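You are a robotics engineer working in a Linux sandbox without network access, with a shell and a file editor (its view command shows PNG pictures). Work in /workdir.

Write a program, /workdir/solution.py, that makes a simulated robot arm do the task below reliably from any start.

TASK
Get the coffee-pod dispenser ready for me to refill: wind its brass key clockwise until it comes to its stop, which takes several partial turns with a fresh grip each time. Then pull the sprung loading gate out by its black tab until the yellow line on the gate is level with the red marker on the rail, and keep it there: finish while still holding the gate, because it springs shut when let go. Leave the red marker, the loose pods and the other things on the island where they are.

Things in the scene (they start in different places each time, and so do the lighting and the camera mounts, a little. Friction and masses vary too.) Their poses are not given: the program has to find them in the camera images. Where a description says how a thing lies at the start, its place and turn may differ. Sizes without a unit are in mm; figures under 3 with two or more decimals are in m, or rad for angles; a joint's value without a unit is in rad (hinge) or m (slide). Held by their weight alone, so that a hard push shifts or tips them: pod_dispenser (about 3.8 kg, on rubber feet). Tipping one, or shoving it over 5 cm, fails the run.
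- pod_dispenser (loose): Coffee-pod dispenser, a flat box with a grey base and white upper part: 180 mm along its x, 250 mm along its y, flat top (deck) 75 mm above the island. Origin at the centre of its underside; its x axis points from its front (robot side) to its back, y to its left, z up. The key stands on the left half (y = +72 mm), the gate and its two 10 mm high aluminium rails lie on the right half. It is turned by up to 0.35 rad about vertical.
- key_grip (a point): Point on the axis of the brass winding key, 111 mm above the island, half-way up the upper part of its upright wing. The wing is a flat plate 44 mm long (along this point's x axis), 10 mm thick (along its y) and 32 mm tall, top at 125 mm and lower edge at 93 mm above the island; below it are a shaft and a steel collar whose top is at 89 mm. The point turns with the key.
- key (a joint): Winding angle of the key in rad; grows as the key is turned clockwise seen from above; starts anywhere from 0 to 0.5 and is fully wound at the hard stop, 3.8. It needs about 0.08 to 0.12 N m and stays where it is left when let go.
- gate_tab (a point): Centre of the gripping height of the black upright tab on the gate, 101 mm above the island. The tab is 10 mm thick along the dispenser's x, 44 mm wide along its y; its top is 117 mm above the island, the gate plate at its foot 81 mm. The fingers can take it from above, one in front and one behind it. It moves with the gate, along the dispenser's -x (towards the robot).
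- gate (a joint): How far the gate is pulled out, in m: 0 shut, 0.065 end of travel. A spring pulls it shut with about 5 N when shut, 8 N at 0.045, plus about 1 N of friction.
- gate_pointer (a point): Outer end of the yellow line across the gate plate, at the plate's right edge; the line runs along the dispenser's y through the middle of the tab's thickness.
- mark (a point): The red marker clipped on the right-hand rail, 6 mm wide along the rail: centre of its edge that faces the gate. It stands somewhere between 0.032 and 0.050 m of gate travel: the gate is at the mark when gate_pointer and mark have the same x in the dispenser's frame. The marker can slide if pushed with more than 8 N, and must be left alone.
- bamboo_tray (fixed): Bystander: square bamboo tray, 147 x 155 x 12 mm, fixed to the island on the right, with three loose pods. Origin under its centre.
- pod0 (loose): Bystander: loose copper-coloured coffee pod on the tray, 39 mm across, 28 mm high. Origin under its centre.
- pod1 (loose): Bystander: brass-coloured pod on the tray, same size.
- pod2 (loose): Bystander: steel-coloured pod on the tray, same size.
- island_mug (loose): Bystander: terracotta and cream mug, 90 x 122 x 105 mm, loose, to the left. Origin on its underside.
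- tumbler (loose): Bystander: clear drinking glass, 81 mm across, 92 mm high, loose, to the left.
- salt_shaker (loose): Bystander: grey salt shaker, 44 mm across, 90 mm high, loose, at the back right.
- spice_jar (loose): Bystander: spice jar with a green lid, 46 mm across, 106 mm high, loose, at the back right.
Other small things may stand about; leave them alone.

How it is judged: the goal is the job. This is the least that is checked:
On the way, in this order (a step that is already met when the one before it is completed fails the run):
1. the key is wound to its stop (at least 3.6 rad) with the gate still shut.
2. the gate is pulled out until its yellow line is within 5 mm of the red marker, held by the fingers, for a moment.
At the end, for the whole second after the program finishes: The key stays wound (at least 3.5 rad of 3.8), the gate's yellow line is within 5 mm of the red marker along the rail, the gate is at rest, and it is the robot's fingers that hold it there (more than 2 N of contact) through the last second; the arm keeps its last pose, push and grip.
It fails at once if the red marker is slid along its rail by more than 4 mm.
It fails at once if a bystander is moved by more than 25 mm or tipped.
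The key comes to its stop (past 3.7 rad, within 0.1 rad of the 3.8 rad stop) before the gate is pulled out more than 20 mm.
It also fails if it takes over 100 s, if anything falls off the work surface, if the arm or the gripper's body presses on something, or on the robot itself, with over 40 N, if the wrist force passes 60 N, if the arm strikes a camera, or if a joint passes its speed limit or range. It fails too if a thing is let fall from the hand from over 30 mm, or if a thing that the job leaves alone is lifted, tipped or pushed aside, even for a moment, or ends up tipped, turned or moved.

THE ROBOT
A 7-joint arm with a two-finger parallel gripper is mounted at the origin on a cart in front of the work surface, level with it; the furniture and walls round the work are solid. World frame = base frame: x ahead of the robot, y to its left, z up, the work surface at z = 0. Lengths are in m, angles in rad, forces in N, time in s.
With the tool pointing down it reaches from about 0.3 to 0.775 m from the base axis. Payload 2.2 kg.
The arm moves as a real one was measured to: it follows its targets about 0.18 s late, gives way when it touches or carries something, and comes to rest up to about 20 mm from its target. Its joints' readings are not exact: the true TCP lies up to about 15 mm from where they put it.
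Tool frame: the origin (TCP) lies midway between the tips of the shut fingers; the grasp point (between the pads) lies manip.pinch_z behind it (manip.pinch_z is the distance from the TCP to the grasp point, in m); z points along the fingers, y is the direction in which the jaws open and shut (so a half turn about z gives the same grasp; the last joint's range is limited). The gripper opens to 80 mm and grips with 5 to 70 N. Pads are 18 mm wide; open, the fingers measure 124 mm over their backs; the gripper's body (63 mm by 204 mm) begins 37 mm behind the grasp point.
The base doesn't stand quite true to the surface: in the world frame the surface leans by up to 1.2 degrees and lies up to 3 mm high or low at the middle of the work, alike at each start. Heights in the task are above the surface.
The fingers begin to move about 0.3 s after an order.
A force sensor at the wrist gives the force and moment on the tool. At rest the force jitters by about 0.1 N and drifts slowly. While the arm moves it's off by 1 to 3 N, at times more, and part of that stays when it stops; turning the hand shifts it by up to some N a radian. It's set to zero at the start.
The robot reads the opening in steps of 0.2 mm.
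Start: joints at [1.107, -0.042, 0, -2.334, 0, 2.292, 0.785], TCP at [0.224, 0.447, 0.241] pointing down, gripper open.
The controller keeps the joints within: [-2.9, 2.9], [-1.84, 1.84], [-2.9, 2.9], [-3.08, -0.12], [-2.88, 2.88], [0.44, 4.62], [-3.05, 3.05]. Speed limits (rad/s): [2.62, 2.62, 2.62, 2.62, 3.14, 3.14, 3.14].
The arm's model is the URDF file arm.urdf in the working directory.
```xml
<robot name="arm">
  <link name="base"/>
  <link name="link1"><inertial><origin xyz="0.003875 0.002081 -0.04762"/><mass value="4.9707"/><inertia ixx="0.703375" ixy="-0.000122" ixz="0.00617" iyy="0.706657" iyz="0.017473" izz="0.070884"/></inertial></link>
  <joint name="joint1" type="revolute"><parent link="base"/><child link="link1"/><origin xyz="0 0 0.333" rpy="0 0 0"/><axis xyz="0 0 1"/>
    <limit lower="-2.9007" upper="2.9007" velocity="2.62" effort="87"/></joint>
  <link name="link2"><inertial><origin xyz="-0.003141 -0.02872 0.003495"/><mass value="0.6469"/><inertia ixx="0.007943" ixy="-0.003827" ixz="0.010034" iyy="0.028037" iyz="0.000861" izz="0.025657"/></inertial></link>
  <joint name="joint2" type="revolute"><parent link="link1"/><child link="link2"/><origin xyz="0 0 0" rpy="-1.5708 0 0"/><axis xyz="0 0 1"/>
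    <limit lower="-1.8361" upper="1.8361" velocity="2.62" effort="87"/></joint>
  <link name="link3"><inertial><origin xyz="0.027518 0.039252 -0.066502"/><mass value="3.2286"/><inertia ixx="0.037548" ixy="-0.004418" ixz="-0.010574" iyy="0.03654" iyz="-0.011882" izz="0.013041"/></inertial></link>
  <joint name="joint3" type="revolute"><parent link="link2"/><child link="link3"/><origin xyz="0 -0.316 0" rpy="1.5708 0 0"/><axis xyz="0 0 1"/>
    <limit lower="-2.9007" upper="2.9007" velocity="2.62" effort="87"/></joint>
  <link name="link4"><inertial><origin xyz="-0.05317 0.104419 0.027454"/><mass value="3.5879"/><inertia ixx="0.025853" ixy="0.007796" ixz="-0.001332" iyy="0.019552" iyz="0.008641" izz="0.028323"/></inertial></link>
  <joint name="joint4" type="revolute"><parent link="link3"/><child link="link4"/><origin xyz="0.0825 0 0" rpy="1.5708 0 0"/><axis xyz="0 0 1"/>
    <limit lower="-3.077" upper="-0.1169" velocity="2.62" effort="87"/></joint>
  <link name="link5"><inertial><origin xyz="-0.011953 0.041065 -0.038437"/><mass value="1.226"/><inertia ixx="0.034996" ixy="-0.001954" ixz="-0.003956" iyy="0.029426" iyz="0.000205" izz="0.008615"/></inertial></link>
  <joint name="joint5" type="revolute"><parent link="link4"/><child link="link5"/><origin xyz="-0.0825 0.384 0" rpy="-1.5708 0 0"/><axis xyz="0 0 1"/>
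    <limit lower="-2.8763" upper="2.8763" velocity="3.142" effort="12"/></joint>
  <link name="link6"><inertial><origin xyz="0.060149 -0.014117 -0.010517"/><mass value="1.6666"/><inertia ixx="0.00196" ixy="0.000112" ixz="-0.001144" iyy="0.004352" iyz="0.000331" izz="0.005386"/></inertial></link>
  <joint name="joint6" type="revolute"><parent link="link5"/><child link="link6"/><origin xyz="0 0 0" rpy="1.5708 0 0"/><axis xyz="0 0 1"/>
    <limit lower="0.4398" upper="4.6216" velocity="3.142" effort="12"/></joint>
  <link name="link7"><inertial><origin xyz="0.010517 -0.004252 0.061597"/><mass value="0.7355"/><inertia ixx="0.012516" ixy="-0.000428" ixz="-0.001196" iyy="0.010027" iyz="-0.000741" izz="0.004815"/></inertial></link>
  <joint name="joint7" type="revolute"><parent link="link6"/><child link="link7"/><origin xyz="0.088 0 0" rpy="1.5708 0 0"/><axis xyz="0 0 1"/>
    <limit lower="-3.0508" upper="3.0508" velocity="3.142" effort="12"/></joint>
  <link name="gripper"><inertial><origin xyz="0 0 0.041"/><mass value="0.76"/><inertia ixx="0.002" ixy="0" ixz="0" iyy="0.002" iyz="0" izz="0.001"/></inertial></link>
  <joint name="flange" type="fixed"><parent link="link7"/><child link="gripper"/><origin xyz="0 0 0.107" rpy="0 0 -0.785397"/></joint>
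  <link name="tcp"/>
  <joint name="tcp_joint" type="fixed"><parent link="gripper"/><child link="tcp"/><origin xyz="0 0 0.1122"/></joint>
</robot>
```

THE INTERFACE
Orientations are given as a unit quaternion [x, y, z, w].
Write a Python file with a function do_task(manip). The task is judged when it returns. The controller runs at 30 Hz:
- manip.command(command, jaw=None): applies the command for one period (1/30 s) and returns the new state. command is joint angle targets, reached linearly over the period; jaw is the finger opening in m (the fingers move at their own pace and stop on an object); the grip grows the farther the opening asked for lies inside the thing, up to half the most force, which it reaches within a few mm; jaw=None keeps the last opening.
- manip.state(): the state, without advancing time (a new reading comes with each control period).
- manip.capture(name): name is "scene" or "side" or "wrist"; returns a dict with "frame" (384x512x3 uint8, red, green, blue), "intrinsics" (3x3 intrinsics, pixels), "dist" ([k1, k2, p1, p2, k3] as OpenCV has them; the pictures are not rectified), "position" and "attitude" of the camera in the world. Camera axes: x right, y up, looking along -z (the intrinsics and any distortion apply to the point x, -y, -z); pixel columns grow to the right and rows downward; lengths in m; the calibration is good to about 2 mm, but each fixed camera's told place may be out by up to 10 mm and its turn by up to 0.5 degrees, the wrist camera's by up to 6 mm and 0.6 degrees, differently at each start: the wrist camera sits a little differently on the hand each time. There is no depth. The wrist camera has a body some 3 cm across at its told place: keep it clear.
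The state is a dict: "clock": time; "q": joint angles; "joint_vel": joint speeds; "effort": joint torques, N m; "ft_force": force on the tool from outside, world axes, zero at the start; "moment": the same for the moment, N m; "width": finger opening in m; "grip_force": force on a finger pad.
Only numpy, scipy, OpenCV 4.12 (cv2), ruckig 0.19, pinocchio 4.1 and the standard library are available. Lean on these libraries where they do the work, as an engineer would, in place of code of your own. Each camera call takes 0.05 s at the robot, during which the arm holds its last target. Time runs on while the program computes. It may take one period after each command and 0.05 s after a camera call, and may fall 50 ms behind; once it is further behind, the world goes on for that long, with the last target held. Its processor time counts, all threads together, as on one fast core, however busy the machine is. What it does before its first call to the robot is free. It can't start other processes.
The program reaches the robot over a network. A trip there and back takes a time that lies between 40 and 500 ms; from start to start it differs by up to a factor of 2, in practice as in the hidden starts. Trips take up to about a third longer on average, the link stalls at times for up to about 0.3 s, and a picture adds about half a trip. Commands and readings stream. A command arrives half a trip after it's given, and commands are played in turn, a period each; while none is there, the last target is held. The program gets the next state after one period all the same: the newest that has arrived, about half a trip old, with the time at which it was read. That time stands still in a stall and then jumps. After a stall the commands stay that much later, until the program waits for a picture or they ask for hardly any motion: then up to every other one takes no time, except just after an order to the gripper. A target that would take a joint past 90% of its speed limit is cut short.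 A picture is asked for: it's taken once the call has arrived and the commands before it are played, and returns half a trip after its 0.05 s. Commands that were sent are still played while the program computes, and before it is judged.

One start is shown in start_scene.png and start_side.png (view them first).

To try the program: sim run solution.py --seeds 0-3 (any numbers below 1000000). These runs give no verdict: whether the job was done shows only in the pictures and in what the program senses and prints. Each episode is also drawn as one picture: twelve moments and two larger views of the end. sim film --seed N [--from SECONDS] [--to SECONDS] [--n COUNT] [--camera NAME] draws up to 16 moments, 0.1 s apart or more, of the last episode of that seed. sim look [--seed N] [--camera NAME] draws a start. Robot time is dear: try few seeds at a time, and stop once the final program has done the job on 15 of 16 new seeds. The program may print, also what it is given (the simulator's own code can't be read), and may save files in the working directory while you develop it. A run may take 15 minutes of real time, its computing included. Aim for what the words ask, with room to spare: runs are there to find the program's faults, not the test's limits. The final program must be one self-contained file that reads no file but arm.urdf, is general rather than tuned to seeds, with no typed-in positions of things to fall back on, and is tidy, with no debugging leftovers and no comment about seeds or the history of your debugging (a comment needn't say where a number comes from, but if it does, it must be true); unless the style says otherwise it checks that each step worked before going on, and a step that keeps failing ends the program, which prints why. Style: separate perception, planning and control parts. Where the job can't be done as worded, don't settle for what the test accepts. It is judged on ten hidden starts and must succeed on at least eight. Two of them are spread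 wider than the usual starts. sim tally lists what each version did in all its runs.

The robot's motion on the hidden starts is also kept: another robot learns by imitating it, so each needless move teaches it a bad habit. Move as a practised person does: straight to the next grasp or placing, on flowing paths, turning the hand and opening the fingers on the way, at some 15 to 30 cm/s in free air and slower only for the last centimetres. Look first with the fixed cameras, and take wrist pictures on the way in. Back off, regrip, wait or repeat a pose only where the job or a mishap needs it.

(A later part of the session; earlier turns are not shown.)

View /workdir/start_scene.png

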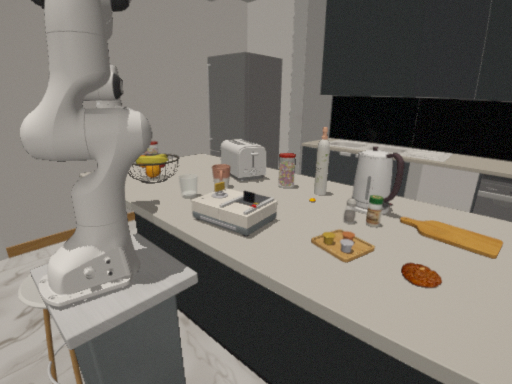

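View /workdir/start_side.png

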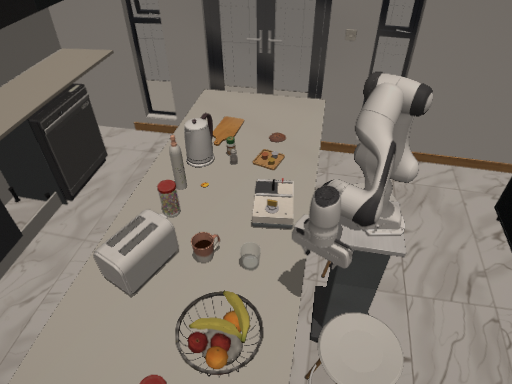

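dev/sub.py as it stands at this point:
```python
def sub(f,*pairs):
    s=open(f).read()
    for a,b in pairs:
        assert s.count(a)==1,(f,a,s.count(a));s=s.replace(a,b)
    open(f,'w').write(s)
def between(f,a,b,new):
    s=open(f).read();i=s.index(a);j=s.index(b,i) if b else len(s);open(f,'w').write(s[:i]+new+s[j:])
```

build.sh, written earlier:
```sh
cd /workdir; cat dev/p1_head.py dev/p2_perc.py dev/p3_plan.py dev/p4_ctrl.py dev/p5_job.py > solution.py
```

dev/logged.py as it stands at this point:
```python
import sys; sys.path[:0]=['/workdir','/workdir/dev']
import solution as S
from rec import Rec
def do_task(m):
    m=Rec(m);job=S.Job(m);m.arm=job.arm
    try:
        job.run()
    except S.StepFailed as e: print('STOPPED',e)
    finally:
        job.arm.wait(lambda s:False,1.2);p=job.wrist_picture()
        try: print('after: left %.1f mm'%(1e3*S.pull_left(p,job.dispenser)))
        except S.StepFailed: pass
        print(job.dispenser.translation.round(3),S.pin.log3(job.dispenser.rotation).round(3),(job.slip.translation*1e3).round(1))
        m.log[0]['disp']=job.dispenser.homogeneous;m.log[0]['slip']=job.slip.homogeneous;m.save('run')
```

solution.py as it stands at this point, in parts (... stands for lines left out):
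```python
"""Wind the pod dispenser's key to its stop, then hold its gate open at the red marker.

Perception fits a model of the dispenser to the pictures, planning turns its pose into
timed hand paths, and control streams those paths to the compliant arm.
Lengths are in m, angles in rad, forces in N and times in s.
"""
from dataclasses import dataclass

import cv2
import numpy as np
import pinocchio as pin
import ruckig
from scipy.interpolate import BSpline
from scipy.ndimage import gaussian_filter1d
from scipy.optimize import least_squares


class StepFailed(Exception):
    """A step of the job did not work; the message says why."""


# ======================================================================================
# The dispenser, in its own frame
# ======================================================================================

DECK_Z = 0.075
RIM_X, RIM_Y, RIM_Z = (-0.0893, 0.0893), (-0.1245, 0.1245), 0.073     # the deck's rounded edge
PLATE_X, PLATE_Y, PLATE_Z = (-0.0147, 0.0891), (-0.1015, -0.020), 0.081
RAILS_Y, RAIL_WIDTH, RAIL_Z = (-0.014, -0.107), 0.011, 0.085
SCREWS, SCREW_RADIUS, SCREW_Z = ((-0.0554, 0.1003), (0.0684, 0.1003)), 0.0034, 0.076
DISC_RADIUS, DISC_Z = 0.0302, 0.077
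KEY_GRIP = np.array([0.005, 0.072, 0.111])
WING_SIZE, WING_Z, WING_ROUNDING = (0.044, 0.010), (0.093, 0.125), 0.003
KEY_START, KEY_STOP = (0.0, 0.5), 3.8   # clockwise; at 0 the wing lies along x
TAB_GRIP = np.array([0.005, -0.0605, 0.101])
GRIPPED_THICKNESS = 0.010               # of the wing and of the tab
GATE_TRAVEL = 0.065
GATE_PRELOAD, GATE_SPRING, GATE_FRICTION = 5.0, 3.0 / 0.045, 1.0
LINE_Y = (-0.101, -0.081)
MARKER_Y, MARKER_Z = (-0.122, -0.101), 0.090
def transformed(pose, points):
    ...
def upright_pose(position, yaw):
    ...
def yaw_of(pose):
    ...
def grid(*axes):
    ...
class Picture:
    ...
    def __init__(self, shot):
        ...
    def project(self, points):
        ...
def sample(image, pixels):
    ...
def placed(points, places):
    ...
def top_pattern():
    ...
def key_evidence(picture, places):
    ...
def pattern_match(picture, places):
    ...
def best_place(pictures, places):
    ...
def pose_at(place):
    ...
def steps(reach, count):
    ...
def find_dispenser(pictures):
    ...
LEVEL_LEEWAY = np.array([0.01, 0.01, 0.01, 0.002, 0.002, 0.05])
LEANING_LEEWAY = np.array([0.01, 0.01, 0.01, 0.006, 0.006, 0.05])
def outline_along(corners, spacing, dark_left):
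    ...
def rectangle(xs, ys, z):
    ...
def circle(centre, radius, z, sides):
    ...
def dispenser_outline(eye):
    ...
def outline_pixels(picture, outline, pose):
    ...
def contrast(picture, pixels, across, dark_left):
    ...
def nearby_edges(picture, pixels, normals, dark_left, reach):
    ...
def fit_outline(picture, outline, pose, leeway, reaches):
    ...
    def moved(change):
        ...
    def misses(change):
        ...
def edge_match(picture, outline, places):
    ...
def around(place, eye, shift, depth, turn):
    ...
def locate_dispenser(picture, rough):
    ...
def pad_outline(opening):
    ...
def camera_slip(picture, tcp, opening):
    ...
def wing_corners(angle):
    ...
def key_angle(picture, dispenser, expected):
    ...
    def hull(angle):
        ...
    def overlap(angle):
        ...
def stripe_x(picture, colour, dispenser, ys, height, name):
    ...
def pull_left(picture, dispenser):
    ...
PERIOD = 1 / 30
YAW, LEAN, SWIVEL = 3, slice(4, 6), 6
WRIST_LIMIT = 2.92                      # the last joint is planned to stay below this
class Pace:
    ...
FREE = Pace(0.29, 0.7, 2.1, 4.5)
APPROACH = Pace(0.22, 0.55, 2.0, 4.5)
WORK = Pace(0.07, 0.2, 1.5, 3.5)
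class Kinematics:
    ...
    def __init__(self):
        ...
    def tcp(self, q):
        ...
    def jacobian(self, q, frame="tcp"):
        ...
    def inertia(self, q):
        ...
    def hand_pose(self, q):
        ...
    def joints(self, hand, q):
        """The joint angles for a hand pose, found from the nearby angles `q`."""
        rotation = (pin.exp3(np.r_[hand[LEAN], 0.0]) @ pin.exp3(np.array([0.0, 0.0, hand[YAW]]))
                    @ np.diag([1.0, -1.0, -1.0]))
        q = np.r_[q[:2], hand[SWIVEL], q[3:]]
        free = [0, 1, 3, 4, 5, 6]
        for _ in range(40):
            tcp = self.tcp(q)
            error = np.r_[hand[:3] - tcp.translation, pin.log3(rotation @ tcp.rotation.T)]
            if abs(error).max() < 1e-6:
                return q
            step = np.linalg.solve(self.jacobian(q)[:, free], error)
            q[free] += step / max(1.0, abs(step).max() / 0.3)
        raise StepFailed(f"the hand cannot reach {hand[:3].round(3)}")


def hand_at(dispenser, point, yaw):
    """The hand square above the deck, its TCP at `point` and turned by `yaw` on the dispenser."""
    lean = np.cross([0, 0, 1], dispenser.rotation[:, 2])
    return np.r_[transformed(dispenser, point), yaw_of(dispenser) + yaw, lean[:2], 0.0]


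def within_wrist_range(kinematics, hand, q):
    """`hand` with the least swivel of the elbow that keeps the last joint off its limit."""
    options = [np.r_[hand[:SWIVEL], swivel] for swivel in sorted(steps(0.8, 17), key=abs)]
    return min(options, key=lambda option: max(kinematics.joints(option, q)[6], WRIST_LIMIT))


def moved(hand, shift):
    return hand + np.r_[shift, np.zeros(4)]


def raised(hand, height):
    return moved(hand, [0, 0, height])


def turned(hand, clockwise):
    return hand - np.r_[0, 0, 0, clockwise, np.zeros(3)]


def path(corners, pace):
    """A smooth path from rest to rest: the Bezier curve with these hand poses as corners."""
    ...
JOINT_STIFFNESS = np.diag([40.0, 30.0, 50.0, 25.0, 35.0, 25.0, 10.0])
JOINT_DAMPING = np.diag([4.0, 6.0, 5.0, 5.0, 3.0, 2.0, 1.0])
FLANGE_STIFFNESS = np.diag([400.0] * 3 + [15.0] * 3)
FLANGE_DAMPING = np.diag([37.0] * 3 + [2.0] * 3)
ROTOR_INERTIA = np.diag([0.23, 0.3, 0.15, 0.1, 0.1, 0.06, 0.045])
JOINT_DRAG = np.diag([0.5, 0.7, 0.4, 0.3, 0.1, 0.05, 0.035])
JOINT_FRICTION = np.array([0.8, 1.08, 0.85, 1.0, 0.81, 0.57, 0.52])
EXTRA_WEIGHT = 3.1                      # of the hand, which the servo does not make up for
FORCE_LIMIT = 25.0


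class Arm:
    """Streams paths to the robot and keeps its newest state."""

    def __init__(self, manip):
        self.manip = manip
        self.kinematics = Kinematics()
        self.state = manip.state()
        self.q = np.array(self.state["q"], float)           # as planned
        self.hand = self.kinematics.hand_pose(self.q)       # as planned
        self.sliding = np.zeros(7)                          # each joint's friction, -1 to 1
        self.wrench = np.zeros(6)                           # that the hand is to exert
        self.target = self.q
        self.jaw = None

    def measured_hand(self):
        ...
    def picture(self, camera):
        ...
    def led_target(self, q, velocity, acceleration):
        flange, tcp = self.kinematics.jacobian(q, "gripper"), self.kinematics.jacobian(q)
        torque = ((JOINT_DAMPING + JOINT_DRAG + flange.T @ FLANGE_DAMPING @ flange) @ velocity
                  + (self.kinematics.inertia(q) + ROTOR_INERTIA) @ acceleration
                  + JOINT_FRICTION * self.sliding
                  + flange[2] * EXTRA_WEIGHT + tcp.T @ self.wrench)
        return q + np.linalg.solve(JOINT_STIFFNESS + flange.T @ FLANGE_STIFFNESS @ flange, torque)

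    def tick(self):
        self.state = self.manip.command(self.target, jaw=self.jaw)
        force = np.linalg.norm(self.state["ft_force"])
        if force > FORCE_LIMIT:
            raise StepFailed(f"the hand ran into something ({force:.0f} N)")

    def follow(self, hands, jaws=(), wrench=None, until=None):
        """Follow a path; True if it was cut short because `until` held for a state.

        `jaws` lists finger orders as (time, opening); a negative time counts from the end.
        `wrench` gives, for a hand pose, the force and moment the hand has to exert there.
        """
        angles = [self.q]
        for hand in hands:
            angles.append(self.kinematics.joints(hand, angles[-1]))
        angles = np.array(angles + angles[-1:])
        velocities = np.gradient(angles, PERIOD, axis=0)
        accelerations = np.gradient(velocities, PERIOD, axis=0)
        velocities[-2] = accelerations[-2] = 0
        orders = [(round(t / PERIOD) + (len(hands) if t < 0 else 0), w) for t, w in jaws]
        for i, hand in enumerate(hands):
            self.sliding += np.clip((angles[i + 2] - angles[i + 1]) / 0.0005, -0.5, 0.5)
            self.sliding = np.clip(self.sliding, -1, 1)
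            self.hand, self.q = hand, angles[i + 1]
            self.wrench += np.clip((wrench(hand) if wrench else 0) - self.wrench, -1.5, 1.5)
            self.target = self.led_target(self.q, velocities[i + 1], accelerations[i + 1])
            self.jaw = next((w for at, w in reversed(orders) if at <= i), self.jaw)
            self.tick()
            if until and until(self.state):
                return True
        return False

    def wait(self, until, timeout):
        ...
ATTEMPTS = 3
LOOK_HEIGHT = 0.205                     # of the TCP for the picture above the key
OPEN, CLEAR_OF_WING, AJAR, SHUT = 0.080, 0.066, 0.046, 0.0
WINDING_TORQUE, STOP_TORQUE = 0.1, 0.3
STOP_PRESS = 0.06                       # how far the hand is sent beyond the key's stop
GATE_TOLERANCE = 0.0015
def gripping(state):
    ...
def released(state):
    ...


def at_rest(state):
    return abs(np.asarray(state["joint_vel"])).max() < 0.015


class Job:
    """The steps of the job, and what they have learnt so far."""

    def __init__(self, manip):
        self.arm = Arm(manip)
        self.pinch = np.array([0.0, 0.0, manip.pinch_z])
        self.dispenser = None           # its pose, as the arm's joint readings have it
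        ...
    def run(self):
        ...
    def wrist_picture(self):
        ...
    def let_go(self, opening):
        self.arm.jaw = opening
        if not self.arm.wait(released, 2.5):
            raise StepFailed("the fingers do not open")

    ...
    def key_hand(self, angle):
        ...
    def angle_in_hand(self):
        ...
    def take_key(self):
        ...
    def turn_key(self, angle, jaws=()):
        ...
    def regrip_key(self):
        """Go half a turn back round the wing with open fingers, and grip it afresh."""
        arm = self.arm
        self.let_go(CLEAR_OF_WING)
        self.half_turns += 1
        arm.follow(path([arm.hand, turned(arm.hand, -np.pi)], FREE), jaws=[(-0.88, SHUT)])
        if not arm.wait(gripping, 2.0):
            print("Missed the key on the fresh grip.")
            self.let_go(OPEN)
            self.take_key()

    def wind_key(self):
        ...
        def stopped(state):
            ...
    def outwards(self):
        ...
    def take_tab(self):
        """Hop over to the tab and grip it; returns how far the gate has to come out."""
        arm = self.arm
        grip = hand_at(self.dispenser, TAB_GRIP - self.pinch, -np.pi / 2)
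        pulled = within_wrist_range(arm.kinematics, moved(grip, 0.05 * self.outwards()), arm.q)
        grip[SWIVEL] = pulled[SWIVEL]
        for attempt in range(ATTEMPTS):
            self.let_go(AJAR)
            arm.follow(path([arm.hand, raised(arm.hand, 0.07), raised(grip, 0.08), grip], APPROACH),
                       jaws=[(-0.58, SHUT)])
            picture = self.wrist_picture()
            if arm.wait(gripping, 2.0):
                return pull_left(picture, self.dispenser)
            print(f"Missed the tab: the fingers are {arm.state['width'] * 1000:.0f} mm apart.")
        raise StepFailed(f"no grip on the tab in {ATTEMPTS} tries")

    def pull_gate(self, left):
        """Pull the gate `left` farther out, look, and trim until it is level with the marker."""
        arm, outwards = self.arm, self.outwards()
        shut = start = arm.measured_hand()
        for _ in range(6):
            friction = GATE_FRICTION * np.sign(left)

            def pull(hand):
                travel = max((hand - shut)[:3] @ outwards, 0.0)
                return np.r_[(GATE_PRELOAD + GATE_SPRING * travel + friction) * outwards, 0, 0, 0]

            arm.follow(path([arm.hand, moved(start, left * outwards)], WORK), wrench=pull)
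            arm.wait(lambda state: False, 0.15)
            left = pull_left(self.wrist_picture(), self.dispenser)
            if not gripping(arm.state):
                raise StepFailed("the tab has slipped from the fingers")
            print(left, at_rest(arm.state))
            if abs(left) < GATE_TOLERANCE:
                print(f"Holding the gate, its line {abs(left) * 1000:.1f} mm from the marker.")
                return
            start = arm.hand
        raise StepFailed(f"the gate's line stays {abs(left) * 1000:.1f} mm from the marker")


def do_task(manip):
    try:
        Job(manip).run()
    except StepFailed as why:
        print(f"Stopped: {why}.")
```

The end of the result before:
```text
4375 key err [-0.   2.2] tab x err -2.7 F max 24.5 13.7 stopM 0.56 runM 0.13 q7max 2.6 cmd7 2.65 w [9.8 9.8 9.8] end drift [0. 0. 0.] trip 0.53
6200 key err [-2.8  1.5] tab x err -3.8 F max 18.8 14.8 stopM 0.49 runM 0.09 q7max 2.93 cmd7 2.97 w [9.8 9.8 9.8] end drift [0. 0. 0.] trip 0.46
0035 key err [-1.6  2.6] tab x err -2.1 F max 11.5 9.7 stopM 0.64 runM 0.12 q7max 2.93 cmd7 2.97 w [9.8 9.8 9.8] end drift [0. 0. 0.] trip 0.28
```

```bash
cd /workdir; cat > dev/p5_job.py <<'E'
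# ======================================================================================
# The job
# ======================================================================================

ATTEMPTS = 3
LOOK_HEIGHT = 0.2                       # of the TCP over the island, for the picture of the key
OPEN, CLEAR_OF_WING, AJAR, SHUT = 0.080, 0.066, 0.046, 0.0
FINGER_DELAY, FINGER_SPEED = 0.3, 0.1
WINDING_TORQUE = 0.1
STOP_TORQUE = 0.25                      # the rise over the winding torque that marks the stop
STOP_PRESS = 0.06                       # how far the hand is sent beyond the key's stop
GATE_TOLERANCE = 0.002


def shut_on_arrival(opening):
    """The finger order that makes the pads meet the wing or tab as a path ends."""
    return -FINGER_DELAY - (opening - GRIPPED_THICKNESS) / FINGER_SPEED + PERIOD, SHUT


def gripping(state):
    return abs(state["width"] - GRIPPED_THICKNESS) < 0.003 and state["grip_force"] > 15


def released(state):
    return state["width"] > GRIPPED_THICKNESS + 0.003 and state["grip_force"] < 2


def at_rest(state):
    return abs(np.asarray(state["joint_vel"])).max() < 0.02


def retried(step):
    """The result of `step(attempt)`, which is tried again while it fails, up to a limit."""
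    for attempt in range(ATTEMPTS):
        try:
            return step(attempt)
        except StepFailed as why:
            print(f"Try {attempt + 1} of {ATTEMPTS} failed: {why}.")
            failure = why
    raise JobFailed(failure)


class Job:
    """The steps of the job, and what they have learnt so far."""

    def __init__(self, manip):
        self.arm = Arm(manip)
        self.pinch = np.array([0.0, 0.0, manip.pinch_z])
        self.dispenser = None           # its pose, in the frame of the arm's joint readings
        self.slip = None                # of the wrist camera
        self.angle = np.mean(KEY_START)
        self.half_turns = 0             # by which the hand has gone back round the key

    def run(self):
        self.dispenser = retried(lambda _: find_dispenser(
            [self.arm.picture("side"), self.arm.picture("scene")]))
        retried(self.take_key)
        self.wind_halfway()
        self.regrip_key()
        self.wind_to_stop()
        self.pull_gate(retried(self.take_tab))

    def wrist_picture(self):
        picture = self.arm.picture("wrist")
        if self.slip is None:
            state = self.arm.state
            self.slip = camera_slip(picture, self.arm.kinematics.tcp(state["q"]), state["width"])
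        picture.pose = picture.pose * self.slip
        return picture

    def let_go(self, opening):
        self.arm.jaw = opening
        if not self.arm.wait(released, 2.5):
            raise JobFailed("the fingers do not open")

    def look_from_above(self, attempt):
        """Go above the key, higher with each attempt, and measure the dispenser and the key."""
        self.let_go(OPEN)
        above = raised(self.key_hand(self.angle),
                       LOOK_HEIGHT + 0.035 * attempt - (KEY_GRIP - self.pinch)[2])
        self.arm.follow(path([self.arm.hand, above], FREE))
        picture = self.wrist_picture()
        dispenser = locate_dispenser(picture, self.dispenser)
        self.angle = key_angle(picture, dispenser, self.angle)
        self.dispenser = dispenser

    # ---- the key ----------------------------------------------------------------------

    def key_hand(self, angle):
        """The hand that holds the key at a winding angle."""
        return hand_at(self.dispenser, KEY_GRIP - self.pinch, self.half_turns * np.pi - angle)

    def take_key(self, attempt):
        self.look_from_above(attempt)
        arm, grip = self.arm, self.key_hand(self.angle)
        arm.follow(path([arm.hand, raised(grip, 0.06), grip], APPROACH), [shut_on_arrival(OPEN)])
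        if not arm.wait(gripping, 2.0):
            raise StepFailed(f"missed the key, fingers {arm.state['width'] * 1000:.0f} mm apart")

    def centre_on_grip(self):
        """The grip has drawn the soft arm onto the wing: move the dispenser's pose to suit."""
        shift = (self.arm.measured_hand() - self.key_hand(self.angle))[:2]
        self.dispenser = upright_pose([*shift, 0.0], 0.0) * self.dispenser

    def turn_key(self, angle, jaws=()):
        self.arm.follow(path([self.arm.hand, self.key_hand(angle)], WORK), jaws,
                        wrench=lambda hand: np.array([0, 0, 0, 0, 0, -WINDING_TORQUE]))
        self.angle = angle

    def wind_halfway(self):
        """The first partial turn, cut short if the wrist has less room, letting go as it ends."""
        self.centre_on_grip()
        turn = min((KEY_STOP - self.angle) / 2, WRIST_LIMIT - self.arm.q[6])
        self.turn_key(self.angle + turn, [(-FINGER_DELAY - 0.1, CLEAR_OF_WING)])

    def regrip_key(self):
        """Go half a turn back round the wing with open fingers, and grip it afresh."""
        arm = self.arm
        self.let_go(CLEAR_OF_WING)
        self.half_turns += 1
        arm.follow(path([arm.hand, self.key_hand(self.angle)], FREE),
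                   [shut_on_arrival(CLEAR_OF_WING)])
        if not arm.wait(gripping, 2.0):
            print("The fresh grip missed the key.")
            retried(self.take_key)

    def wind_to_stop(self):
        """The last partial turn. The link is too slow to halt on touch, so the hand is sent a
        little past where the stop must be, and the stop is then confirmed by its torque."""
        arm = self.arm
        self.centre_on_grip()
        self.turn_key(KEY_STOP + STOP_PRESS)
        winding = np.median([state["moment"][2] for state in arm.recent])

        def feel_stop(attempt):
            if attempt:
                self.turn_key(self.angle + STOP_PRESS)
            felt = arm.wait(lambda state: state["moment"][2] > winding + STOP_TORQUE, 1.2)
            reached = self.key_hand(0.0)[YAW] - arm.measured_hand()[YAW]
            if not (felt and gripping(arm.state) and reached > KEY_STOP - 0.06):
                raise StepFailed(f"the key's stop is not felt at {reached:.2f} rad")
            return reached

        self.angle = retried(feel_stop)
        print(f"The key is at its stop, felt at {self.angle:.2f} rad.")

    # ---- the gate ---------------------------------------------------------------------

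    def outwards(self):
        return -self.dispenser.rotation[:, 0]

    def take_tab(self, attempt):
        """Hop over to the tab and grip it; returns how far the gate has to come out."""
        arm = self.arm
        if attempt:
            self.look_from_above(attempt - 1)
        self.let_go(AJAR)
        grip = hand_at(self.dispenser, TAB_GRIP - self.pinch, -np.pi / 2)
        grip[SWIVEL] = swivel_for(arm.kinematics, moved(grip, 0.05 * self.outwards()), arm.q)
        lift_off = [] if attempt else [raised(arm.hand, 0.07)]
        arm.follow(path([arm.hand, *lift_off, raised(grip, 0.08), grip], APPROACH),
                   [shut_on_arrival(AJAR + 0.005 - 0.012)])
        picture = self.wrist_picture()
        if not arm.wait(gripping, 2.0):
            raise StepFailed(f"missed the tab, fingers {arm.state['width'] * 1000:.0f} mm apart")
        return pull_left(picture, self.dispenser)

    def pull_gate(self, left):
        """Pull the gate out by `left`, look, and trim until its line is level with the marker."""
        arm, outwards = self.arm, self.outwards()
        shut = start = arm.measured_hand()

        def pull(hand):
            travel = max((hand - shut)[:3] @ outwards, 0.0)
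            force = GATE_PRELOAD + GATE_SPRING * travel + GATE_FRICTION * np.sign(left)
            return np.r_[force * outwards, 0, 0, 0]

        for _ in range(2 * ATTEMPTS):
            arm.follow(path([arm.hand, moved(start, left * outwards)], WORK), wrench=pull)
            arm.hold(0.1)
            left = retried(lambda _: pull_left(self.wrist_picture(), self.dispenser))
            if not gripping(arm.state):
                raise JobFailed("the tab has slipped from the fingers")
            if abs(left) < GATE_TOLERANCE and at_rest(arm.state):
                print(f"Holding the gate, its line {abs(left) * 1000:.1f} mm from the marker.")
                return
            start = arm.hand
        raise JobFailed(f"the gate will not settle, {abs(left) * 1000:.1f} mm from the marker")


def do_task(manip):
    try:
        Job(manip).run()
    except JobFailed as why:
        print(f"Stopped: {why}.")
E
python3 - <<'E'
import sys;sys.path.insert(0,'dev')
from sub import *
sub('dev/p5_job.py',("AJAR + 0.005 - 0.012","AJAR"))
sub('dev/p1_head.py',('''    """A step of the job did not work; the message says why."""
''','''    """A step did not work, and may be tried again."""


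class JobFailed(Exception):
    """The job cannot go on."""
'''),("from dataclasses","from collections import deque\nfrom dataclasses"))
between('dev/p3_plan.py','def within_wrist_range','def moved','''def swivel_for(kinematics, hand, q):
    """The least swivel of the elbow that keeps the last joint off its limit at a hand pose."""
    def last_joint(swivel):
        return max(kinematics.joints(np.r_[hand[:SWIVEL], swivel], q)[6], WRIST_LIMIT)

    return min(sorted(steps(0.8, 17), key=abs), key=last_joint)


''')
between('dev/p3_plan.py','def turned','def path','')
sub('dev/p3_plan.py',('raise StepFailed(f"the hand cannot','raise JobFailed(f"the hand cannot'))
between('dev/p4_ctrl.py','    def tick','    def follow','''    def tick(self):
        """Send the target for one period; give way and give up under a lasting overload."""
        self.state = self.manip.command(self.target, jaw=self.jaw)
        self.recent.append(self.state)
        force, torque = np.median([(np.linalg.norm(state["ft_force"]), abs(state["moment"][2]))
                                   for state in list(self.recent)[-7:]], axis=0)
        if force > FORCE_LIMIT or torque > TORQUE_LIMIT:
            for target in np.linspace(self.target, self.state["q"], 15):
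                self.manip.command(target)
            raise JobFailed(f"the hand ran into something ({force:.0f} N, {torque:.1f} N m)")

''')
sub('dev/p4_ctrl.py',("FORCE_LIMIT = 25.0","FORCE_LIMIT, TORQUE_LIMIT = 30.0, 2.0"),
("        self.state = manip.state()\n","        self.state = manip.state()\n        self.recent = deque(maxlen=30)                      # the last second's states\n"),
(", wrench=None, until=None):",", wrench=None):"),
("Follow a path; True if it was cut short because `until` held for a state.","Follow a path."),
("""            if until and until(self.state):
                return True
        return False
""","""
    def hold(self, duration):
        for _ in range(round(duration / PERIOD)):
            self.tick()
"""))
sub('dev/logged.py',("except S.StepFailed as e: print('STOPPED',e)","except S.JobFailed as e: print('STOPPED',e)"))
E
sh dev/build.sh; awk 'length>100{print FILENAME": "FNR}' solution.py; cat solution.py
```

```text
solution.py: 102
"""Wind the pod dispenser's key to its stop, then hold its gate open at the red marker.

Perception fits a model of the dispenser to the pictures, planning turns its pose into
timed hand paths, and control streams those paths to the compliant arm.
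Lengths are in m, angles in rad, forces in N and times in s.
"""
from collections import deque
from dataclasses import dataclass

import cv2
import numpy as np
import pinocchio as pin
import ruckig
from scipy.interpolate import BSpline
from scipy.ndimage import gaussian_filter1d
from scipy.optimize import least_squares


class StepFailed(Exception):
    """A step did not work, and may be tried again."""


class JobFailed(Exception):
    """The job cannot go on."""


# ======================================================================================
# The dispenser, in its own frame
# ======================================================================================

DECK_Z = 0.075
RIM_X, RIM_Y, RIM_Z = (-0.0893, 0.0893), (-0.1245, 0.1245), 0.073     # the deck's rounded edge
PLATE_X, PLATE_Y, PLATE_Z = (-0.0147, 0.0891), (-0.1015, -0.020), 0.081
RAILS_Y, RAIL_WIDTH, RAIL_Z = (-0.014, -0.107), 0.011, 0.085
SCREWS, SCREW_RADIUS, SCREW_Z = ((-0.0554, 0.1003), (0.0684, 0.1003)), 0.0034, 0.076
DISC_RADIUS, DISC_Z = 0.0302, 0.077

KEY_GRIP = np.array([0.005, 0.072, 0.111])
WING_SIZE, WING_Z, WING_ROUNDING = (0.044, 0.010), (0.093, 0.125), 0.003
KEY_START, KEY_STOP = (0.0, 0.5), 3.8   # clockwise; at 0 the wing lies along x

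TAB_GRIP = np.array([0.005, -0.0605, 0.101])
GRIPPED_THICKNESS = 0.010               # of the wing and of the tab
GATE_TRAVEL = 0.065
GATE_PRELOAD, GATE_SPRING, GATE_FRICTION = 5.0, 3.0 / 0.045, 1.0
LINE_Y = (-0.101, -0.081)
MARKER_Y, MARKER_Z = (-0.122, -0.101), 0.090


# ======================================================================================
# Perception
# ======================================================================================

def transformed(pose, points):
    return points @ pose.rotation.T + pose.translation


def upright_pose(position, yaw):
    return pin.SE3(pin.exp3(np.array([0.0, 0.0, yaw])), np.array(position, float))


def yaw_of(pose):
    return np.arctan2(pose.rotation[1, 0], pose.rotation[0, 0])


def grid(*axes):
    return np.stack(np.meshgrid(*axes, indexing="ij"), -1).reshape(-1, len(axes))


class Picture:
    """An undistorted picture. `pose` is the camera's, with y down and z ahead."""

    def __init__(self, shot):
        self.intrinsics = np.asarray(shot["intrinsics"], float)
        rgb = cv2.undistort(np.ascontiguousarray(shot["frame"]), self.intrinsics,
                            np.asarray(shot["dist"], float))
        told = pin.XYZQUATToSE3(np.r_[shot["position"], shot["attitude"]])
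        self.pose = told * pin.SE3(np.diag([1.0, -1.0, -1.0]), np.zeros(3))
        # On a log scale a contrast is the same in light and in shadow.
        self.colour = np.log(cv2.GaussianBlur(rgb.astype(np.float32), (0, 0), 0.7) + 12.0)
        self.tone = self.colour.mean(axis=2)
        red, green, blue = cv2.split(self.colour)
        self.yellowness = np.minimum(red, green) - blue - 0.5 * np.maximum(red - green - 0.45, 0)
        self.redness = red - np.maximum(green, blue)

    def project(self, points):
        rays = (points - self.pose.translation) @ (self.pose.rotation @ self.intrinsics.T)
        return rays[..., :2] / rays[..., 2:]


def sample(image, pixels):
    """Values of `image` at a 2-D array of pixels; NaN outside it."""
    return cv2.remap(image, pixels.astype(np.float32), None, cv2.INTER_LINEAR,
                     borderMode=cv2.BORDER_CONSTANT, borderValue=(np.nan,) * 3)


# ---- finding the dispenser by its pattern of light and dark ---------------------------

def placed(points, places):
    """Points measured from the key's axis, in the world, for each of `places`."""
    flat = (points[:, 0] + 1j * points[:, 1]) * np.exp(1j * places[:, 3:])
    return np.stack(np.broadcast_arrays(flat.real, flat.imag, points[:, 2]), -1) + places[:, None, :3]


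def top_pattern():
    """Points on top of the dispenser, measured from the key's axis, and their tones."""
    x, y = grid(np.arange(-0.085, 0.09, 0.01), np.arange(-0.118, 0.125, 0.01)).T
    from_key = np.hypot(x - KEY_GRIP[0], y - KEY_GRIP[1])
    plate = (x > PLATE_X[0]) & (y > PLATE_Y[0]) & (y < PLATE_Y[1])
    rail = np.min([abs(y - middle) for middle in RAILS_Y], axis=0) < RAIL_WIDTH / 2
    parts = [plate, rail, from_key < DISC_RADIUS]
    z = np.select(parts, [PLATE_Z, RAIL_Z, DISC_Z], DECK_Z)
    return np.c_[x - KEY_GRIP[0], y - KEY_GRIP[1], z], np.select(parts, [-1.0, -0.25, -0.5], 0.0)


def key_evidence(picture, places):
    """From 0 to 1: is there brass where the wing would be? Rows of `places`: x, y, z, yaw."""
    pixels = picture.project(places[:, None, :3] + [0, 0, KEY_GRIP[2]])
    brass = np.nan_to_num(sample(picture.yellowness, pixels)[:, 0])
    return np.clip((brass - 0.2) / 0.3, 0, 1)


def pattern_match(picture, places):
    """Correlation of the picture with the dispenser's top, its key at each of `places`."""
    points, tones = top_pattern()
    seen = sample(picture.tone, picture.project(placed(points, places)))
    inside = np.isfinite(seen)
    count = np.maximum(inside.sum(1, keepdims=True), 1)
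    seen, expected = (np.where(inside, v, 0) for v in (seen, tones))
    seen, expected = ((v - v.sum(1, keepdims=True) / count) * inside for v in (seen, expected))
    spread = np.sqrt((seen ** 2).sum(1) * (expected ** 2).sum(1))
    return (seen * expected).sum(1) / (spread + 1e-6) * (count[:, 0] > len(tones) / 3)


def best_place(pictures, places):
    """The row of `places` that suits the pictures best, and its mean correlation."""
    scores = np.mean([pattern_match(p, places) * (0.7 + 0.3 * key_evidence(p, places))
                      for p in pictures], axis=0)
    return places[scores.argmax()], scores.max()


def pose_at(place):
    return upright_pose(place[:3], place[3]) * upright_pose([*-KEY_GRIP[:2], 0], 0.0)


def steps(reach, count):
    return np.linspace(-reach, reach, count)


def find_dispenser(pictures):
    """Rough pose of the dispenser, sought all over the arm's reach in the fixed pictures."""
    spots = grid(np.arange(0.28, 0.80, 0.008), np.arange(-0.40, 0.50, 0.008), [0.0], [0.0])
    brass = sum(key_evidence(p, spots) for p in pictures)
    spots = spots[np.argsort(-brass)[:250]]
    turns = grid([0.0], [0.0], [0.0], steps(0.6, 9))
    place, _ = best_place(pictures, (spots[:, None] + turns).reshape(-1, 4))
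    place, score = best_place(pictures, place + grid(steps(0.01, 5), steps(0.01, 5), [0.0],
                                                     steps(0.15, 9)))
    if score < 0.3:
        raise StepFailed(f"the fixed cameras show no dispenser (best match {score:.2f})")
    return pose_at(place)


# ---- fitting outlines in a wrist picture ----------------------------------------------

# An outline is an array with a row for each point on an edge: its position (3), the edge's
# direction (3), and 1 if the side to the left is known to be the darker one, else 0.

LEVEL_LEEWAY = np.array([0.01, 0.01, 0.01, 0.002, 0.002, 0.05])
LEANING_LEEWAY = np.array([0.01, 0.01, 0.01, 0.006, 0.006, 0.05])


def outline_along(corners, spacing, dark_left):
    """The outline along an open polygon, keeping off its corners."""
    rows = []
    for start, end in zip(corners, corners[1:]):
        length = np.linalg.norm(end - start)
        count = max(1, round(length / spacing))
        rows += [np.r_[start + (end - start) * (i + 0.5) / count, (end - start) / length, dark_left]
                 for i in range(count)]
    return np.array(rows)


def rectangle(xs, ys, z):
    return np.array([[xs[i], ys[j], z] for i, j in ((0, 0), (1, 0), (1, 1), (0, 1), (0, 0))])


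def circle(centre, radius, z, sides):
    angle = np.linspace(0, 2 * np.pi, sides + 1)
    return np.c_[centre[0] + radius * np.cos(angle), centre[1] + radius * np.sin(angle),
                 np.full(sides + 1, z)]


def dispenser_outline(eye):
    """The deck's rim and the silhouettes of the dark parts on it, as seen from `eye`."""
    parts = np.vstack(
        [outline_along(rectangle(PLATE_X, PLATE_Y, PLATE_Z), 0.005, True),
         outline_along(circle(KEY_GRIP, DISC_RADIUS, DISC_Z, 48), 0.004, False)]
        + [outline_along(circle(c, SCREW_RADIUS, SCREW_Z, 14), 0.004, True) for c in SCREWS])
    side_in_view = np.cross(eye - parts[:, :3], parts[:, 3:6])[:, 2] > 0
    parts[side_in_view, 2] = DECK_Z
    return np.vstack([parts, outline_along(rectangle(RIM_X, RIM_Y, RIM_Z), 0.005, False)])


def outline_pixels(picture, outline, pose):
    """An outline's pixels, and the unit normals there that point to its right."""
    pixels = picture.project(transformed(pose, outline[:, :3]))
    ahead = picture.project(transformed(pose, outline[:, :3] + 1e-4 * outline[:, 3:6])) - pixels
    ahead /= np.linalg.norm(ahead, axis=1, keepdims=True)
    return pixels, np.c_[-ahead[:, 1], ahead[:, 0]]


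def contrast(picture, pixels, across, dark_left):
    """The step in colour from `across` left of each pixel to `across` right of it."""
    rise = sample(picture.colour, pixels + across) - sample(picture.colour, pixels - across)
    mean = np.full(3, 1 / 3, np.float32)
    return np.nan_to_num(np.where(dark_left > 0, rise @ mean, abs(rise) @ mean))


def nearby_edges(picture, pixels, normals, dark_left, reach):
    """The strongest edge within `reach` pixels along each normal, and a weight from 0 to 1."""
    offsets = np.arange(-reach, reach + 0.1, 0.25)
    line = pixels[:, None] + offsets[:, None] * normals[:, None]
    strength = contrast(picture, line, normals[:, None], dark_left[:, None])
    best = (strength * (1 - 0.4 * (offsets / reach) ** 2)).argmax(1)
    rows = np.arange(len(pixels))
    weights = np.clip((strength[rows, best] - 0.02) / 0.1, 0, 1)
    return line[rows, best], weights * (abs(offsets[best]) < reach)


def fit_outline(picture, outline, pose, leeway, reaches):
    """Move `pose` until the outline lies on the picture's edges.

    `leeway` is the expected error of each of the pose's three shifts and three turns.
    Returns the pose and the share of the outline in view that lies on an edge.
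    """
    def moved(change):
        shift, turn = np.split(change * leeway, 2)
        return pose * pin.SE3(pin.exp3(turn), shift)

    def misses(change):
        pixels = picture.project(transformed(moved(change), outline[:, :3]))
        return ((pixels - edges) * normals).sum(1)

    change = np.zeros(6)
    for reach in reaches:
        pixels, normals = outline_pixels(picture, outline, moved(change))
        edges, weights = nearby_edges(picture, pixels, normals, outline[:, 6], reach)
        change = least_squares(lambda c: np.r_[misses(c) * weights, c], change,
                               loss="cauchy", f_scale=reach / 4, max_nfev=8).x
    in_view = np.isfinite(sample(picture.tone, pixels[None])[0])
    on_edge = (abs(misses(change)) < 1.5) & (weights > 0.2)
    return moved(change), on_edge.sum() / max(in_view.sum(), 1)


def edge_match(picture, outline, places):
    """How much contrast lies across the dispenser's outline, its key at each of `places`."""
    _, normals = outline_pixels(picture, outline, pose_at(places.mean(0)))
    pixels = picture.project(placed(outline[:, :3] - KEY_GRIP * [1, 1, 0], places))
    rise = contrast(picture, pixels, 2.5 * normals, outline[:, 6])
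    return np.clip(rise, 0, 0.15).sum(1)


def around(place, eye, shift, depth, turn):
    """Places about `place`: shifted sideways, moved along the line of sight, and turned."""
    sight = place[:3] + [0, 0, DECK_Z] - eye
    depths = np.outer(depth, np.r_[sight / np.linalg.norm(sight), 0])
    return (place + grid(shift, shift, [0.0], turn)[:, None] + depths).reshape(-1, 4)


def locate_dispenser(picture, rough):
    """Exact pose of the dispenser, from a wrist picture taken above its key."""
    eye = picture.pose.translation
    outline = dispenser_outline(rough.actInv(eye))
    place = np.r_[rough.act(KEY_GRIP * [1, 1, 0]), yaw_of(rough)]
    place, _ = best_place([picture], around(place, eye, steps(0.05, 15), [0.0], steps(0.1, 3)))
    places = around(place, eye, steps(0.01, 9), steps(0.025, 7), steps(0.1, 9))
    scores = edge_match(picture, outline[::3], places)
    fits = []
    for _ in range(3):
        place = places[scores.argmax()]
        pose, _ = fit_outline(picture, outline, pose_at(place), LEVEL_LEEWAY, (6, 4))
        fits.append(fit_outline(picture, outline, pose, LEANING_LEEWAY, (4, 3, 2)))
        if fits[-1][1] > 0.85:
            break
        scores[(abs(places - place) < [0.006, 0.006, 0.01, 0.03]).all(1)] = 0
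    pose, share = max(fits, key=lambda fit: fit[1])
    if share < 0.7:
        raise StepFailed(f"only {share:.0%} of the dispenser's outline fits the wrist picture")
    return pose


def pad_outline(opening):
    """The edges of the two black finger pads that face the wrist camera, in the tool frame."""
    tip_and_side = np.array([[8.9, 3.0, -3.7], [8.9, 9.05, -3.7], [8.9, 9.05, -16.0]])
    top = np.array([[7.5, 7.7, -18.3], [-7.0, 7.7, -18.3]])
    edges = [edge / 1000 + [0, opening / 2, 0] for edge in (tip_and_side, top)]
    return np.vstack([outline_along(corners, 0.0012, True) for edge in edges
                      for corners in (edge[::-1], edge * [1, -1, 1])])


def camera_slip(picture, tcp, opening):
    """How the wrist camera really sits in its told frame, judged by where it sees the pads."""
    outline = pad_outline(opening)
    _, normals = outline_pixels(picture, outline, tcp)
    shifts = grid(*[steps(0.008, 17)] * 3)
    pixels = picture.project(transformed(tcp, outline[:, :3] + shifts[:, None]))
    rise = contrast(picture, pixels, 2.5 * normals, outline[:, 6])
    shift = shifts[np.clip(rise, -0.1, 0.3).sum(1).argmax()]
    seen, share = fit_outline(picture, outline, tcp * upright_pose(shift, 0.0),
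                              np.array([0.003] * 3 + [0.002] * 3), (5, 3, 2))
    if share < 0.6:
        print("The finger pads are unclear; taking the wrist camera's place as told.")
        return pin.SE3.Identity()
    return upright_pose(picture.pose.rotation.T @ (tcp.translation - seen.translation), 0.0)


# ---- the key and the gate -------------------------------------------------------------

def wing_corners(angle):
    """Points whose convex hull is the key's rounded wing at a winding angle."""
    half = np.array([*WING_SIZE, WING_Z[1] - WING_Z[0]]) / 2
    signs = grid([-1, 1], [-1, 1], [-1, 1])
    bulges = np.vstack([np.eye(3), (1 - np.eye(3)) / np.sqrt(2)]) * WING_ROUNDING
    points = (signs[:, None] * (half - WING_ROUNDING + bulges)).reshape(-1, 3)
    return transformed(upright_pose([*KEY_GRIP[:2], np.mean(WING_Z)], -angle), points)


def key_angle(picture, dispenser, expected):
    """The winding angle, near the one expected, at which the wing best covers the brass."""
< truncated lines 332-443 >
...ot reach {hand[:3].round(3)}")


def hand_at(dispenser, point, yaw):
    """The hand square above the deck, its TCP at `point` and turned by `yaw` on the dispenser."""
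    lean = np.cross([0, 0, 1], dispenser.rotation[:, 2])
    return np.r_[transformed(dispenser, point), yaw_of(dispenser) + yaw, lean[:2], 0.0]


def swivel_for(kinematics, hand, q):
    """The least swivel of the elbow that keeps the last joint off its limit at a hand pose."""
    def last_joint(swivel):
        return max(kinematics.joints(np.r_[hand[:SWIVEL], swivel], q)[6], WRIST_LIMIT)

    return min(sorted(steps(0.8, 17), key=abs), key=last_joint)


def moved(hand, shift):
    return hand + np.r_[shift, np.zeros(4)]


def raised(hand, height):
    return moved(hand, [0, 0, height])


def path(corners, pace):
    """A smooth path from rest to rest: the Bezier curve with these hand poses as corners."""
    degree = len(corners) - 1
    curve = BSpline(np.repeat([0.0, 1.0], degree + 1), np.array(corners), degree)
    along = np.linspace(0, 1, 200)
    strides = np.diff(curve(along), axis=0)
    shift, turn = np.linalg.norm(strides[:, :3], axis=1), np.linalg.norm(strides[:, 3:], axis=1)
    # Progress is counted in seconds at full pace.
    progress = np.r_[0, np.cumsum(np.hypot(shift / pace.speed, turn / pace.turn_speed) + 1e-9)]
    acceleration = min(pace.acceleration / pace.speed, pace.turn_acceleration / pace.turn_speed)

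    move, timing = ruckig.InputParameter(1), ruckig.Trajectory(1)
    move.current_position, move.target_position = [0.0], [progress[-1]]
    move.max_velocity, move.max_acceleration = [1.0], [acceleration]
    move.max_jerk = [acceleration / 0.15]
    ruckig.Ruckig(1).calculate(move, timing)
    times = np.linspace(0, timing.duration, int(timing.duration / PERIOD) + 3)[1:]
    return curve(np.interp([timing.at_time(t)[0][0] for t in times], progress, along))


# ======================================================================================
# Control
# ======================================================================================
# The arm's servo is a soft spring and damper, in the joints and at the flange. Each target is
# led by the stretch that this spring needs to overcome damping, inertia, friction and load.

JOINT_STIFFNESS = np.diag([40.0, 30.0, 50.0, 25.0, 35.0, 25.0, 10.0])
JOINT_DAMPING = np.diag([4.0, 6.0, 5.0, 5.0, 3.0, 2.0, 1.0])
FLANGE_STIFFNESS = np.diag([400.0] * 3 + [15.0] * 3)
FLANGE_DAMPING = np.diag([37.0] * 3 + [2.0] * 3)
ROTOR_INERTIA = np.diag([0.23, 0.3, 0.15, 0.1, 0.1, 0.06, 0.045])
JOINT_DRAG = np.diag([0.5, 0.7, 0.4, 0.3, 0.1, 0.05, 0.035])
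JOINT_FRICTION = np.array([0.8, 1.08, 0.85, 1.0, 0.81, 0.57, 0.52])
EXTRA_WEIGHT = 3.1                      # of the hand, which the servo does not make up for
FORCE_LIMIT, TORQUE_LIMIT = 30.0, 2.0


class Arm:
    """Streams paths to the robot and keeps its newest state."""

    def __init__(self, manip):
        self.manip = manip
        self.kinematics = Kinematics()
        self.state = manip.state()
        self.recent = deque(maxlen=30)                      # the last second's states
        self.q = np.array(self.state["q"], float)           # as planned
        self.hand = self.kinematics.hand_pose(self.q)       # as planned
        self.sliding = np.zeros(7)                          # each joint's friction, -1 to 1
        self.wrench = np.zeros(6)                           # that the hand is to exert
        self.target = self.q
        self.jaw = None

    def measured_hand(self):
        return self.kinematics.hand_pose(np.array(self.state["q"], float))

    def picture(self, camera):
        shot = self.manip.capture(camera)
        self.state = self.manip.state()
        return Picture(shot)

    def led_target(self, q, velocity, acceleration):
        flange, tcp = self.kinematics.jacobian(q, "gripper"), self.kinematics.jacobian(q)
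        torque = ((JOINT_DAMPING + JOINT_DRAG + flange.T @ FLANGE_DAMPING @ flange) @ velocity
                  + (self.kinematics.inertia(q) + ROTOR_INERTIA) @ acceleration
                  + JOINT_FRICTION * self.sliding
                  + flange[2] * EXTRA_WEIGHT + tcp.T @ self.wrench)
        return q + np.linalg.solve(JOINT_STIFFNESS + flange.T @ FLANGE_STIFFNESS @ flange, torque)

    def tick(self):
        """Send the target for one period; give way and give up under a lasting overload."""
        self.state = self.manip.command(self.target, jaw=self.jaw)
        self.recent.append(self.state)
        force, torque = np.median([(np.linalg.norm(state["ft_force"]), abs(state["moment"][2]))
                                   for state in list(self.recent)[-7:]], axis=0)
        if force > FORCE_LIMIT or torque > TORQUE_LIMIT:
            for target in np.linspace(self.target, self.state["q"], 15):
                self.manip.command(target)
            raise JobFailed(f"the hand ran into something ({force:.0f} N, {torque:.1f} N m)")

    def follow(self, hands, jaws=(), wrench=None):
        """Follow a path.

        `jaws` lists finger orders as (time, opening); a negative time counts from the end.
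        `wrench` gives, for a hand pose, the force and moment the hand has to exert there.
        """
        angles = [self.q]
        for hand in hands:
            angles.append(self.kinematics.joints(hand, angles[-1]))
        angles = np.array(angles + angles[-1:])
        velocities = np.gradient(angles, PERIOD, axis=0)
        accelerations = np.gradient(velocities, PERIOD, axis=0)
        velocities[-2] = accelerations[-2] = 0
        orders = [(round(t / PERIOD) + (len(hands) if t < 0 else 0), w) for t, w in jaws]
        for i, hand in enumerate(hands):
            self.sliding += np.clip((angles[i + 2] - angles[i + 1]) / 0.0005, -0.5, 0.5)
            self.sliding = np.clip(self.sliding, -1, 1)
            self.hand, self.q = hand, angles[i + 1]
            self.wrench += np.clip((wrench(hand) if wrench else 0) - self.wrench, -1.5, 1.5)
            self.target = self.led_target(self.q, velocities[i + 1], accelerations[i + 1])
            self.jaw = next((w for at, w in reversed(orders) if at <= i), self.jaw)
            self.tick()

    def hold(self, duration):
        for _ in range(round(duration / PERIOD)):
            self.tick()

    def wait(self, until, timeout):
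        """Hold the last target until `until` holds for the state; False if it never does."""
        for _ in range(round(timeout / PERIOD)):
            if until(self.state):
                return True
            self.tick()
        return until(self.state)


# ======================================================================================
# The job
# ======================================================================================

ATTEMPTS = 3
LOOK_HEIGHT = 0.2                       # of the TCP over the island, for the picture of the key
OPEN, CLEAR_OF_WING, AJAR, SHUT = 0.080, 0.066, 0.046, 0.0
FINGER_DELAY, FINGER_SPEED = 0.3, 0.1
WINDING_TORQUE = 0.1
STOP_TORQUE = 0.25                      # the rise over the winding torque that marks the stop
STOP_PRESS = 0.06                       # how far the hand is sent beyond the key's stop
GATE_TOLERANCE = 0.002


def shut_on_arrival(opening):
    """The finger order that makes the pads meet the wing or tab as a path ends."""
    return -FINGER_DELAY - (opening - GRIPPED_THICKNESS) / FINGER_SPEED + PERIOD, SHUT


def gripping(state):
    return abs(state["width"] - GRIPPED_THICKNESS) < 0.003 and state["grip_force"] > 15


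def released(state):
    return state["width"] > GRIPPED_THICKNESS + 0.003 and state["grip_force"] < 2


def at_rest(state):
    return abs(np.asarray(state["joint_vel"])).max() < 0.02


def retried(step):
    """The result of `step(attempt)`, which is tried again while it fails, up to a limit."""
    for attempt in range(ATTEMPTS):
        try:
            return step(attempt)
        except StepFailed as why:
            print(f"Try {attempt + 1} of {ATTEMPTS} failed: {why}.")
            failure = why
    raise JobFailed(failure)


class Job:
    """The steps of the job, and what they have learnt so far."""

    def __init__(self, manip):
        self.arm = Arm(manip)
        self.pinch = np.array([0.0, 0.0, manip.pinch_z])
        self.dispenser = None           # its pose, in the frame of the arm's joint readings
        self.slip = None                # of the wrist camera
        self.angle = np.mean(KEY_START)
        self.half_turns = 0             # by which the hand has gone back round the key

    def run(self):
        self.dispenser = retried(lambda _: find_dispenser(
            [self.arm.picture("side"), self.arm.picture("scene")]))
        retried(self.take_key)
        self.wind_halfway()
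        self.regrip_key()
        self.wind_to_stop()
        self.pull_gate(retried(self.take_tab))

    def wrist_picture(self):
        picture = self.arm.picture("wrist")
        if self.slip is None:
            state = self.arm.state
            self.slip = camera_slip(picture, self.arm.kinematics.tcp(state["q"]), state["width"])
        picture.pose = picture.pose * self.slip
        return picture

    def let_go(self, opening):
        self.arm.jaw = opening
        if not self.arm.wait(released, 2.5):
            raise JobFailed("the fingers do not open")

    def look_from_above(self, attempt):
        """Go above the key, higher with each attempt, and measure the dispenser and the key."""
        self.let_go(OPEN)
        above = raised(self.key_hand(self.angle),
                       LOOK_HEIGHT + 0.035 * attempt - (KEY_GRIP - self.pinch)[2])
        self.arm.follow(path([self.arm.hand, above], FREE))
        picture = self.wrist_picture()
        dispenser = locate_dispenser(picture, self.dispenser)
        self.angle = key_angle(picture, dispenser, self.angle)
        self.dispenser = dispenser

    # ---- the key ----------------------------------------------------------------------

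    def key_hand(self, angle):
        """The hand that holds the key at a winding angle."""
        return hand_at(self.dispenser, KEY_GRIP - self.pinch, self.half_turns * np.pi - angle)

    def take_key(self, attempt):
        self.look_from_above(attempt)
        arm, grip = self.arm, self.key_hand(self.angle)
        arm.follow(path([arm.hand, raised(grip, 0.06), grip], APPROACH), [shut_on_arrival(OPEN)])
        if not arm.wait(gripping, 2.0):
            raise StepFailed(f"missed the key, fingers {arm.state['width'] * 1000:.0f} mm apart")

    def centre_on_grip(self):
        """The grip has drawn the soft arm onto the wing: move the dispenser's pose to suit."""
        shift = (self.arm.measured_hand() - self.key_hand(self.angle))[:2]
        self.dispenser = upright_pose([*shift, 0.0], 0.0) * self.dispenser

    def turn_key(self, angle, jaws=()):
        self.arm.follow(path([self.arm.hand, self.key_hand(angle)], WORK), jaws,
                        wrench=lambda hand: np.array([0, 0, 0, 0, 0, -WINDING_TORQUE]))
        self.angle = angle

    def wind_halfway(self):
        """The first partial turn, cut short if the wrist has less room, letting go as it ends."""
        self.centre_on_grip()
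        turn = min((KEY_STOP - self.angle) / 2, WRIST_LIMIT - self.arm.q[6])
        self.turn_key(self.angle + turn, [(-FINGER_DELAY - 0.1, CLEAR_OF_WING)])

    def regrip_key(self):
        """Go half a turn back round the wing with open fingers, and grip it afresh."""
        arm = self.arm
        self.let_go(CLEAR_OF_WING)
        self.half_turns += 1
        arm.follow(path([arm.hand, self.key_hand(self.angle)], FREE),
                   [shut_on_arrival(CLEAR_OF_WING)])
        if not arm.wait(gripping, 2.0):
            print("The fresh grip missed the key.")
            retried(self.take_key)

    def wind_to_stop(self):
        """The last partial turn. The link is too slow to halt on touch, so the hand is sent a
        little past where the stop must be, and the stop is then confirmed by its torque."""
        arm = self.arm
        self.centre_on_grip()
        self.turn_key(KEY_STOP + STOP_PRESS)
        winding = np.median([state["moment"][2] for state in arm.recent])

        def feel_stop(attempt):
            if attempt:
                self.turn_key(self.angle + STOP_PRESS)
            felt = arm.wait(lambda state: state["moment"][2] > winding + STOP_TORQUE, 1.2)
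            reached = self.key_hand(0.0)[YAW] - arm.measured_hand()[YAW]
            if not (felt and gripping(arm.state) and reached > KEY_STOP - 0.06):
                raise StepFailed(f"the key's stop is not felt at {reached:.2f} rad")
            return reached

        self.angle = retried(feel_stop)
        print(f"The key is at its stop, felt at {self.angle:.2f} rad.")

    # ---- the gate ---------------------------------------------------------------------

    def outwards(self):
        return -self.dispenser.rotation[:, 0]

    def take_tab(self, attempt):
        """Hop over to the tab and grip it; returns how far the gate has to come out."""
        arm = self.arm
        if attempt:
            self.look_from_above(attempt - 1)
        self.let_go(AJAR)
        grip = hand_at(self.dispenser, TAB_GRIP - self.pinch, -np.pi / 2)
        grip[SWIVEL] = swivel_for(arm.kinematics, moved(grip, 0.05 * self.outwards()), arm.q)
        lift_off = [] if attempt else [raised(arm.hand, 0.07)]
        arm.follow(path([arm.hand, *lift_off, raised(grip, 0.08), grip], APPROACH),
                   [shut_on_arrival(AJAR)])
        picture = self.wrist_picture()
        if not arm.wait(gripping, 2.0):
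            raise StepFailed(f"missed the tab, fingers {arm.state['width'] * 1000:.0f} mm apart")
        return pull_left(picture, self.dispenser)

    def pull_gate(self, left):
        """Pull the gate out by `left`, look, and trim until its line is level with the marker."""
        arm, outwards = self.arm, self.outwards()
        shut = start = arm.measured_hand()

        def pull(hand):
            travel = max((hand - shut)[:3] @ outwards, 0.0)
            force = GATE_PRELOAD + GATE_SPRING * travel + GATE_FRICTION * np.sign(left)
            return np.r_[force * outwards, 0, 0, 0]

        for _ in range(2 * ATTEMPTS):
            arm.follow(path([arm.hand, moved(start, left * outwards)], WORK), wrench=pull)
            arm.hold(0.1)
            left = retried(lambda _: pull_left(self.wrist_picture(), self.dispenser))
            if not gripping(arm.state):
                raise JobFailed("the tab has slipped from the fingers")
            if abs(left) < GATE_TOLERANCE and at_rest(arm.state):
                print(f"Holding the gate, its line {abs(left) * 1000:.1f} mm from the marker.")
                return
            start = arm.hand
        raise JobFailed(f"the gate will not settle, {abs(left) * 1000:.1f} mm from the marker")


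def do_task(manip):
    try:
        Job(manip).run()
    except JobFailed as why:
        print(f"Stopped: {why}.")
```

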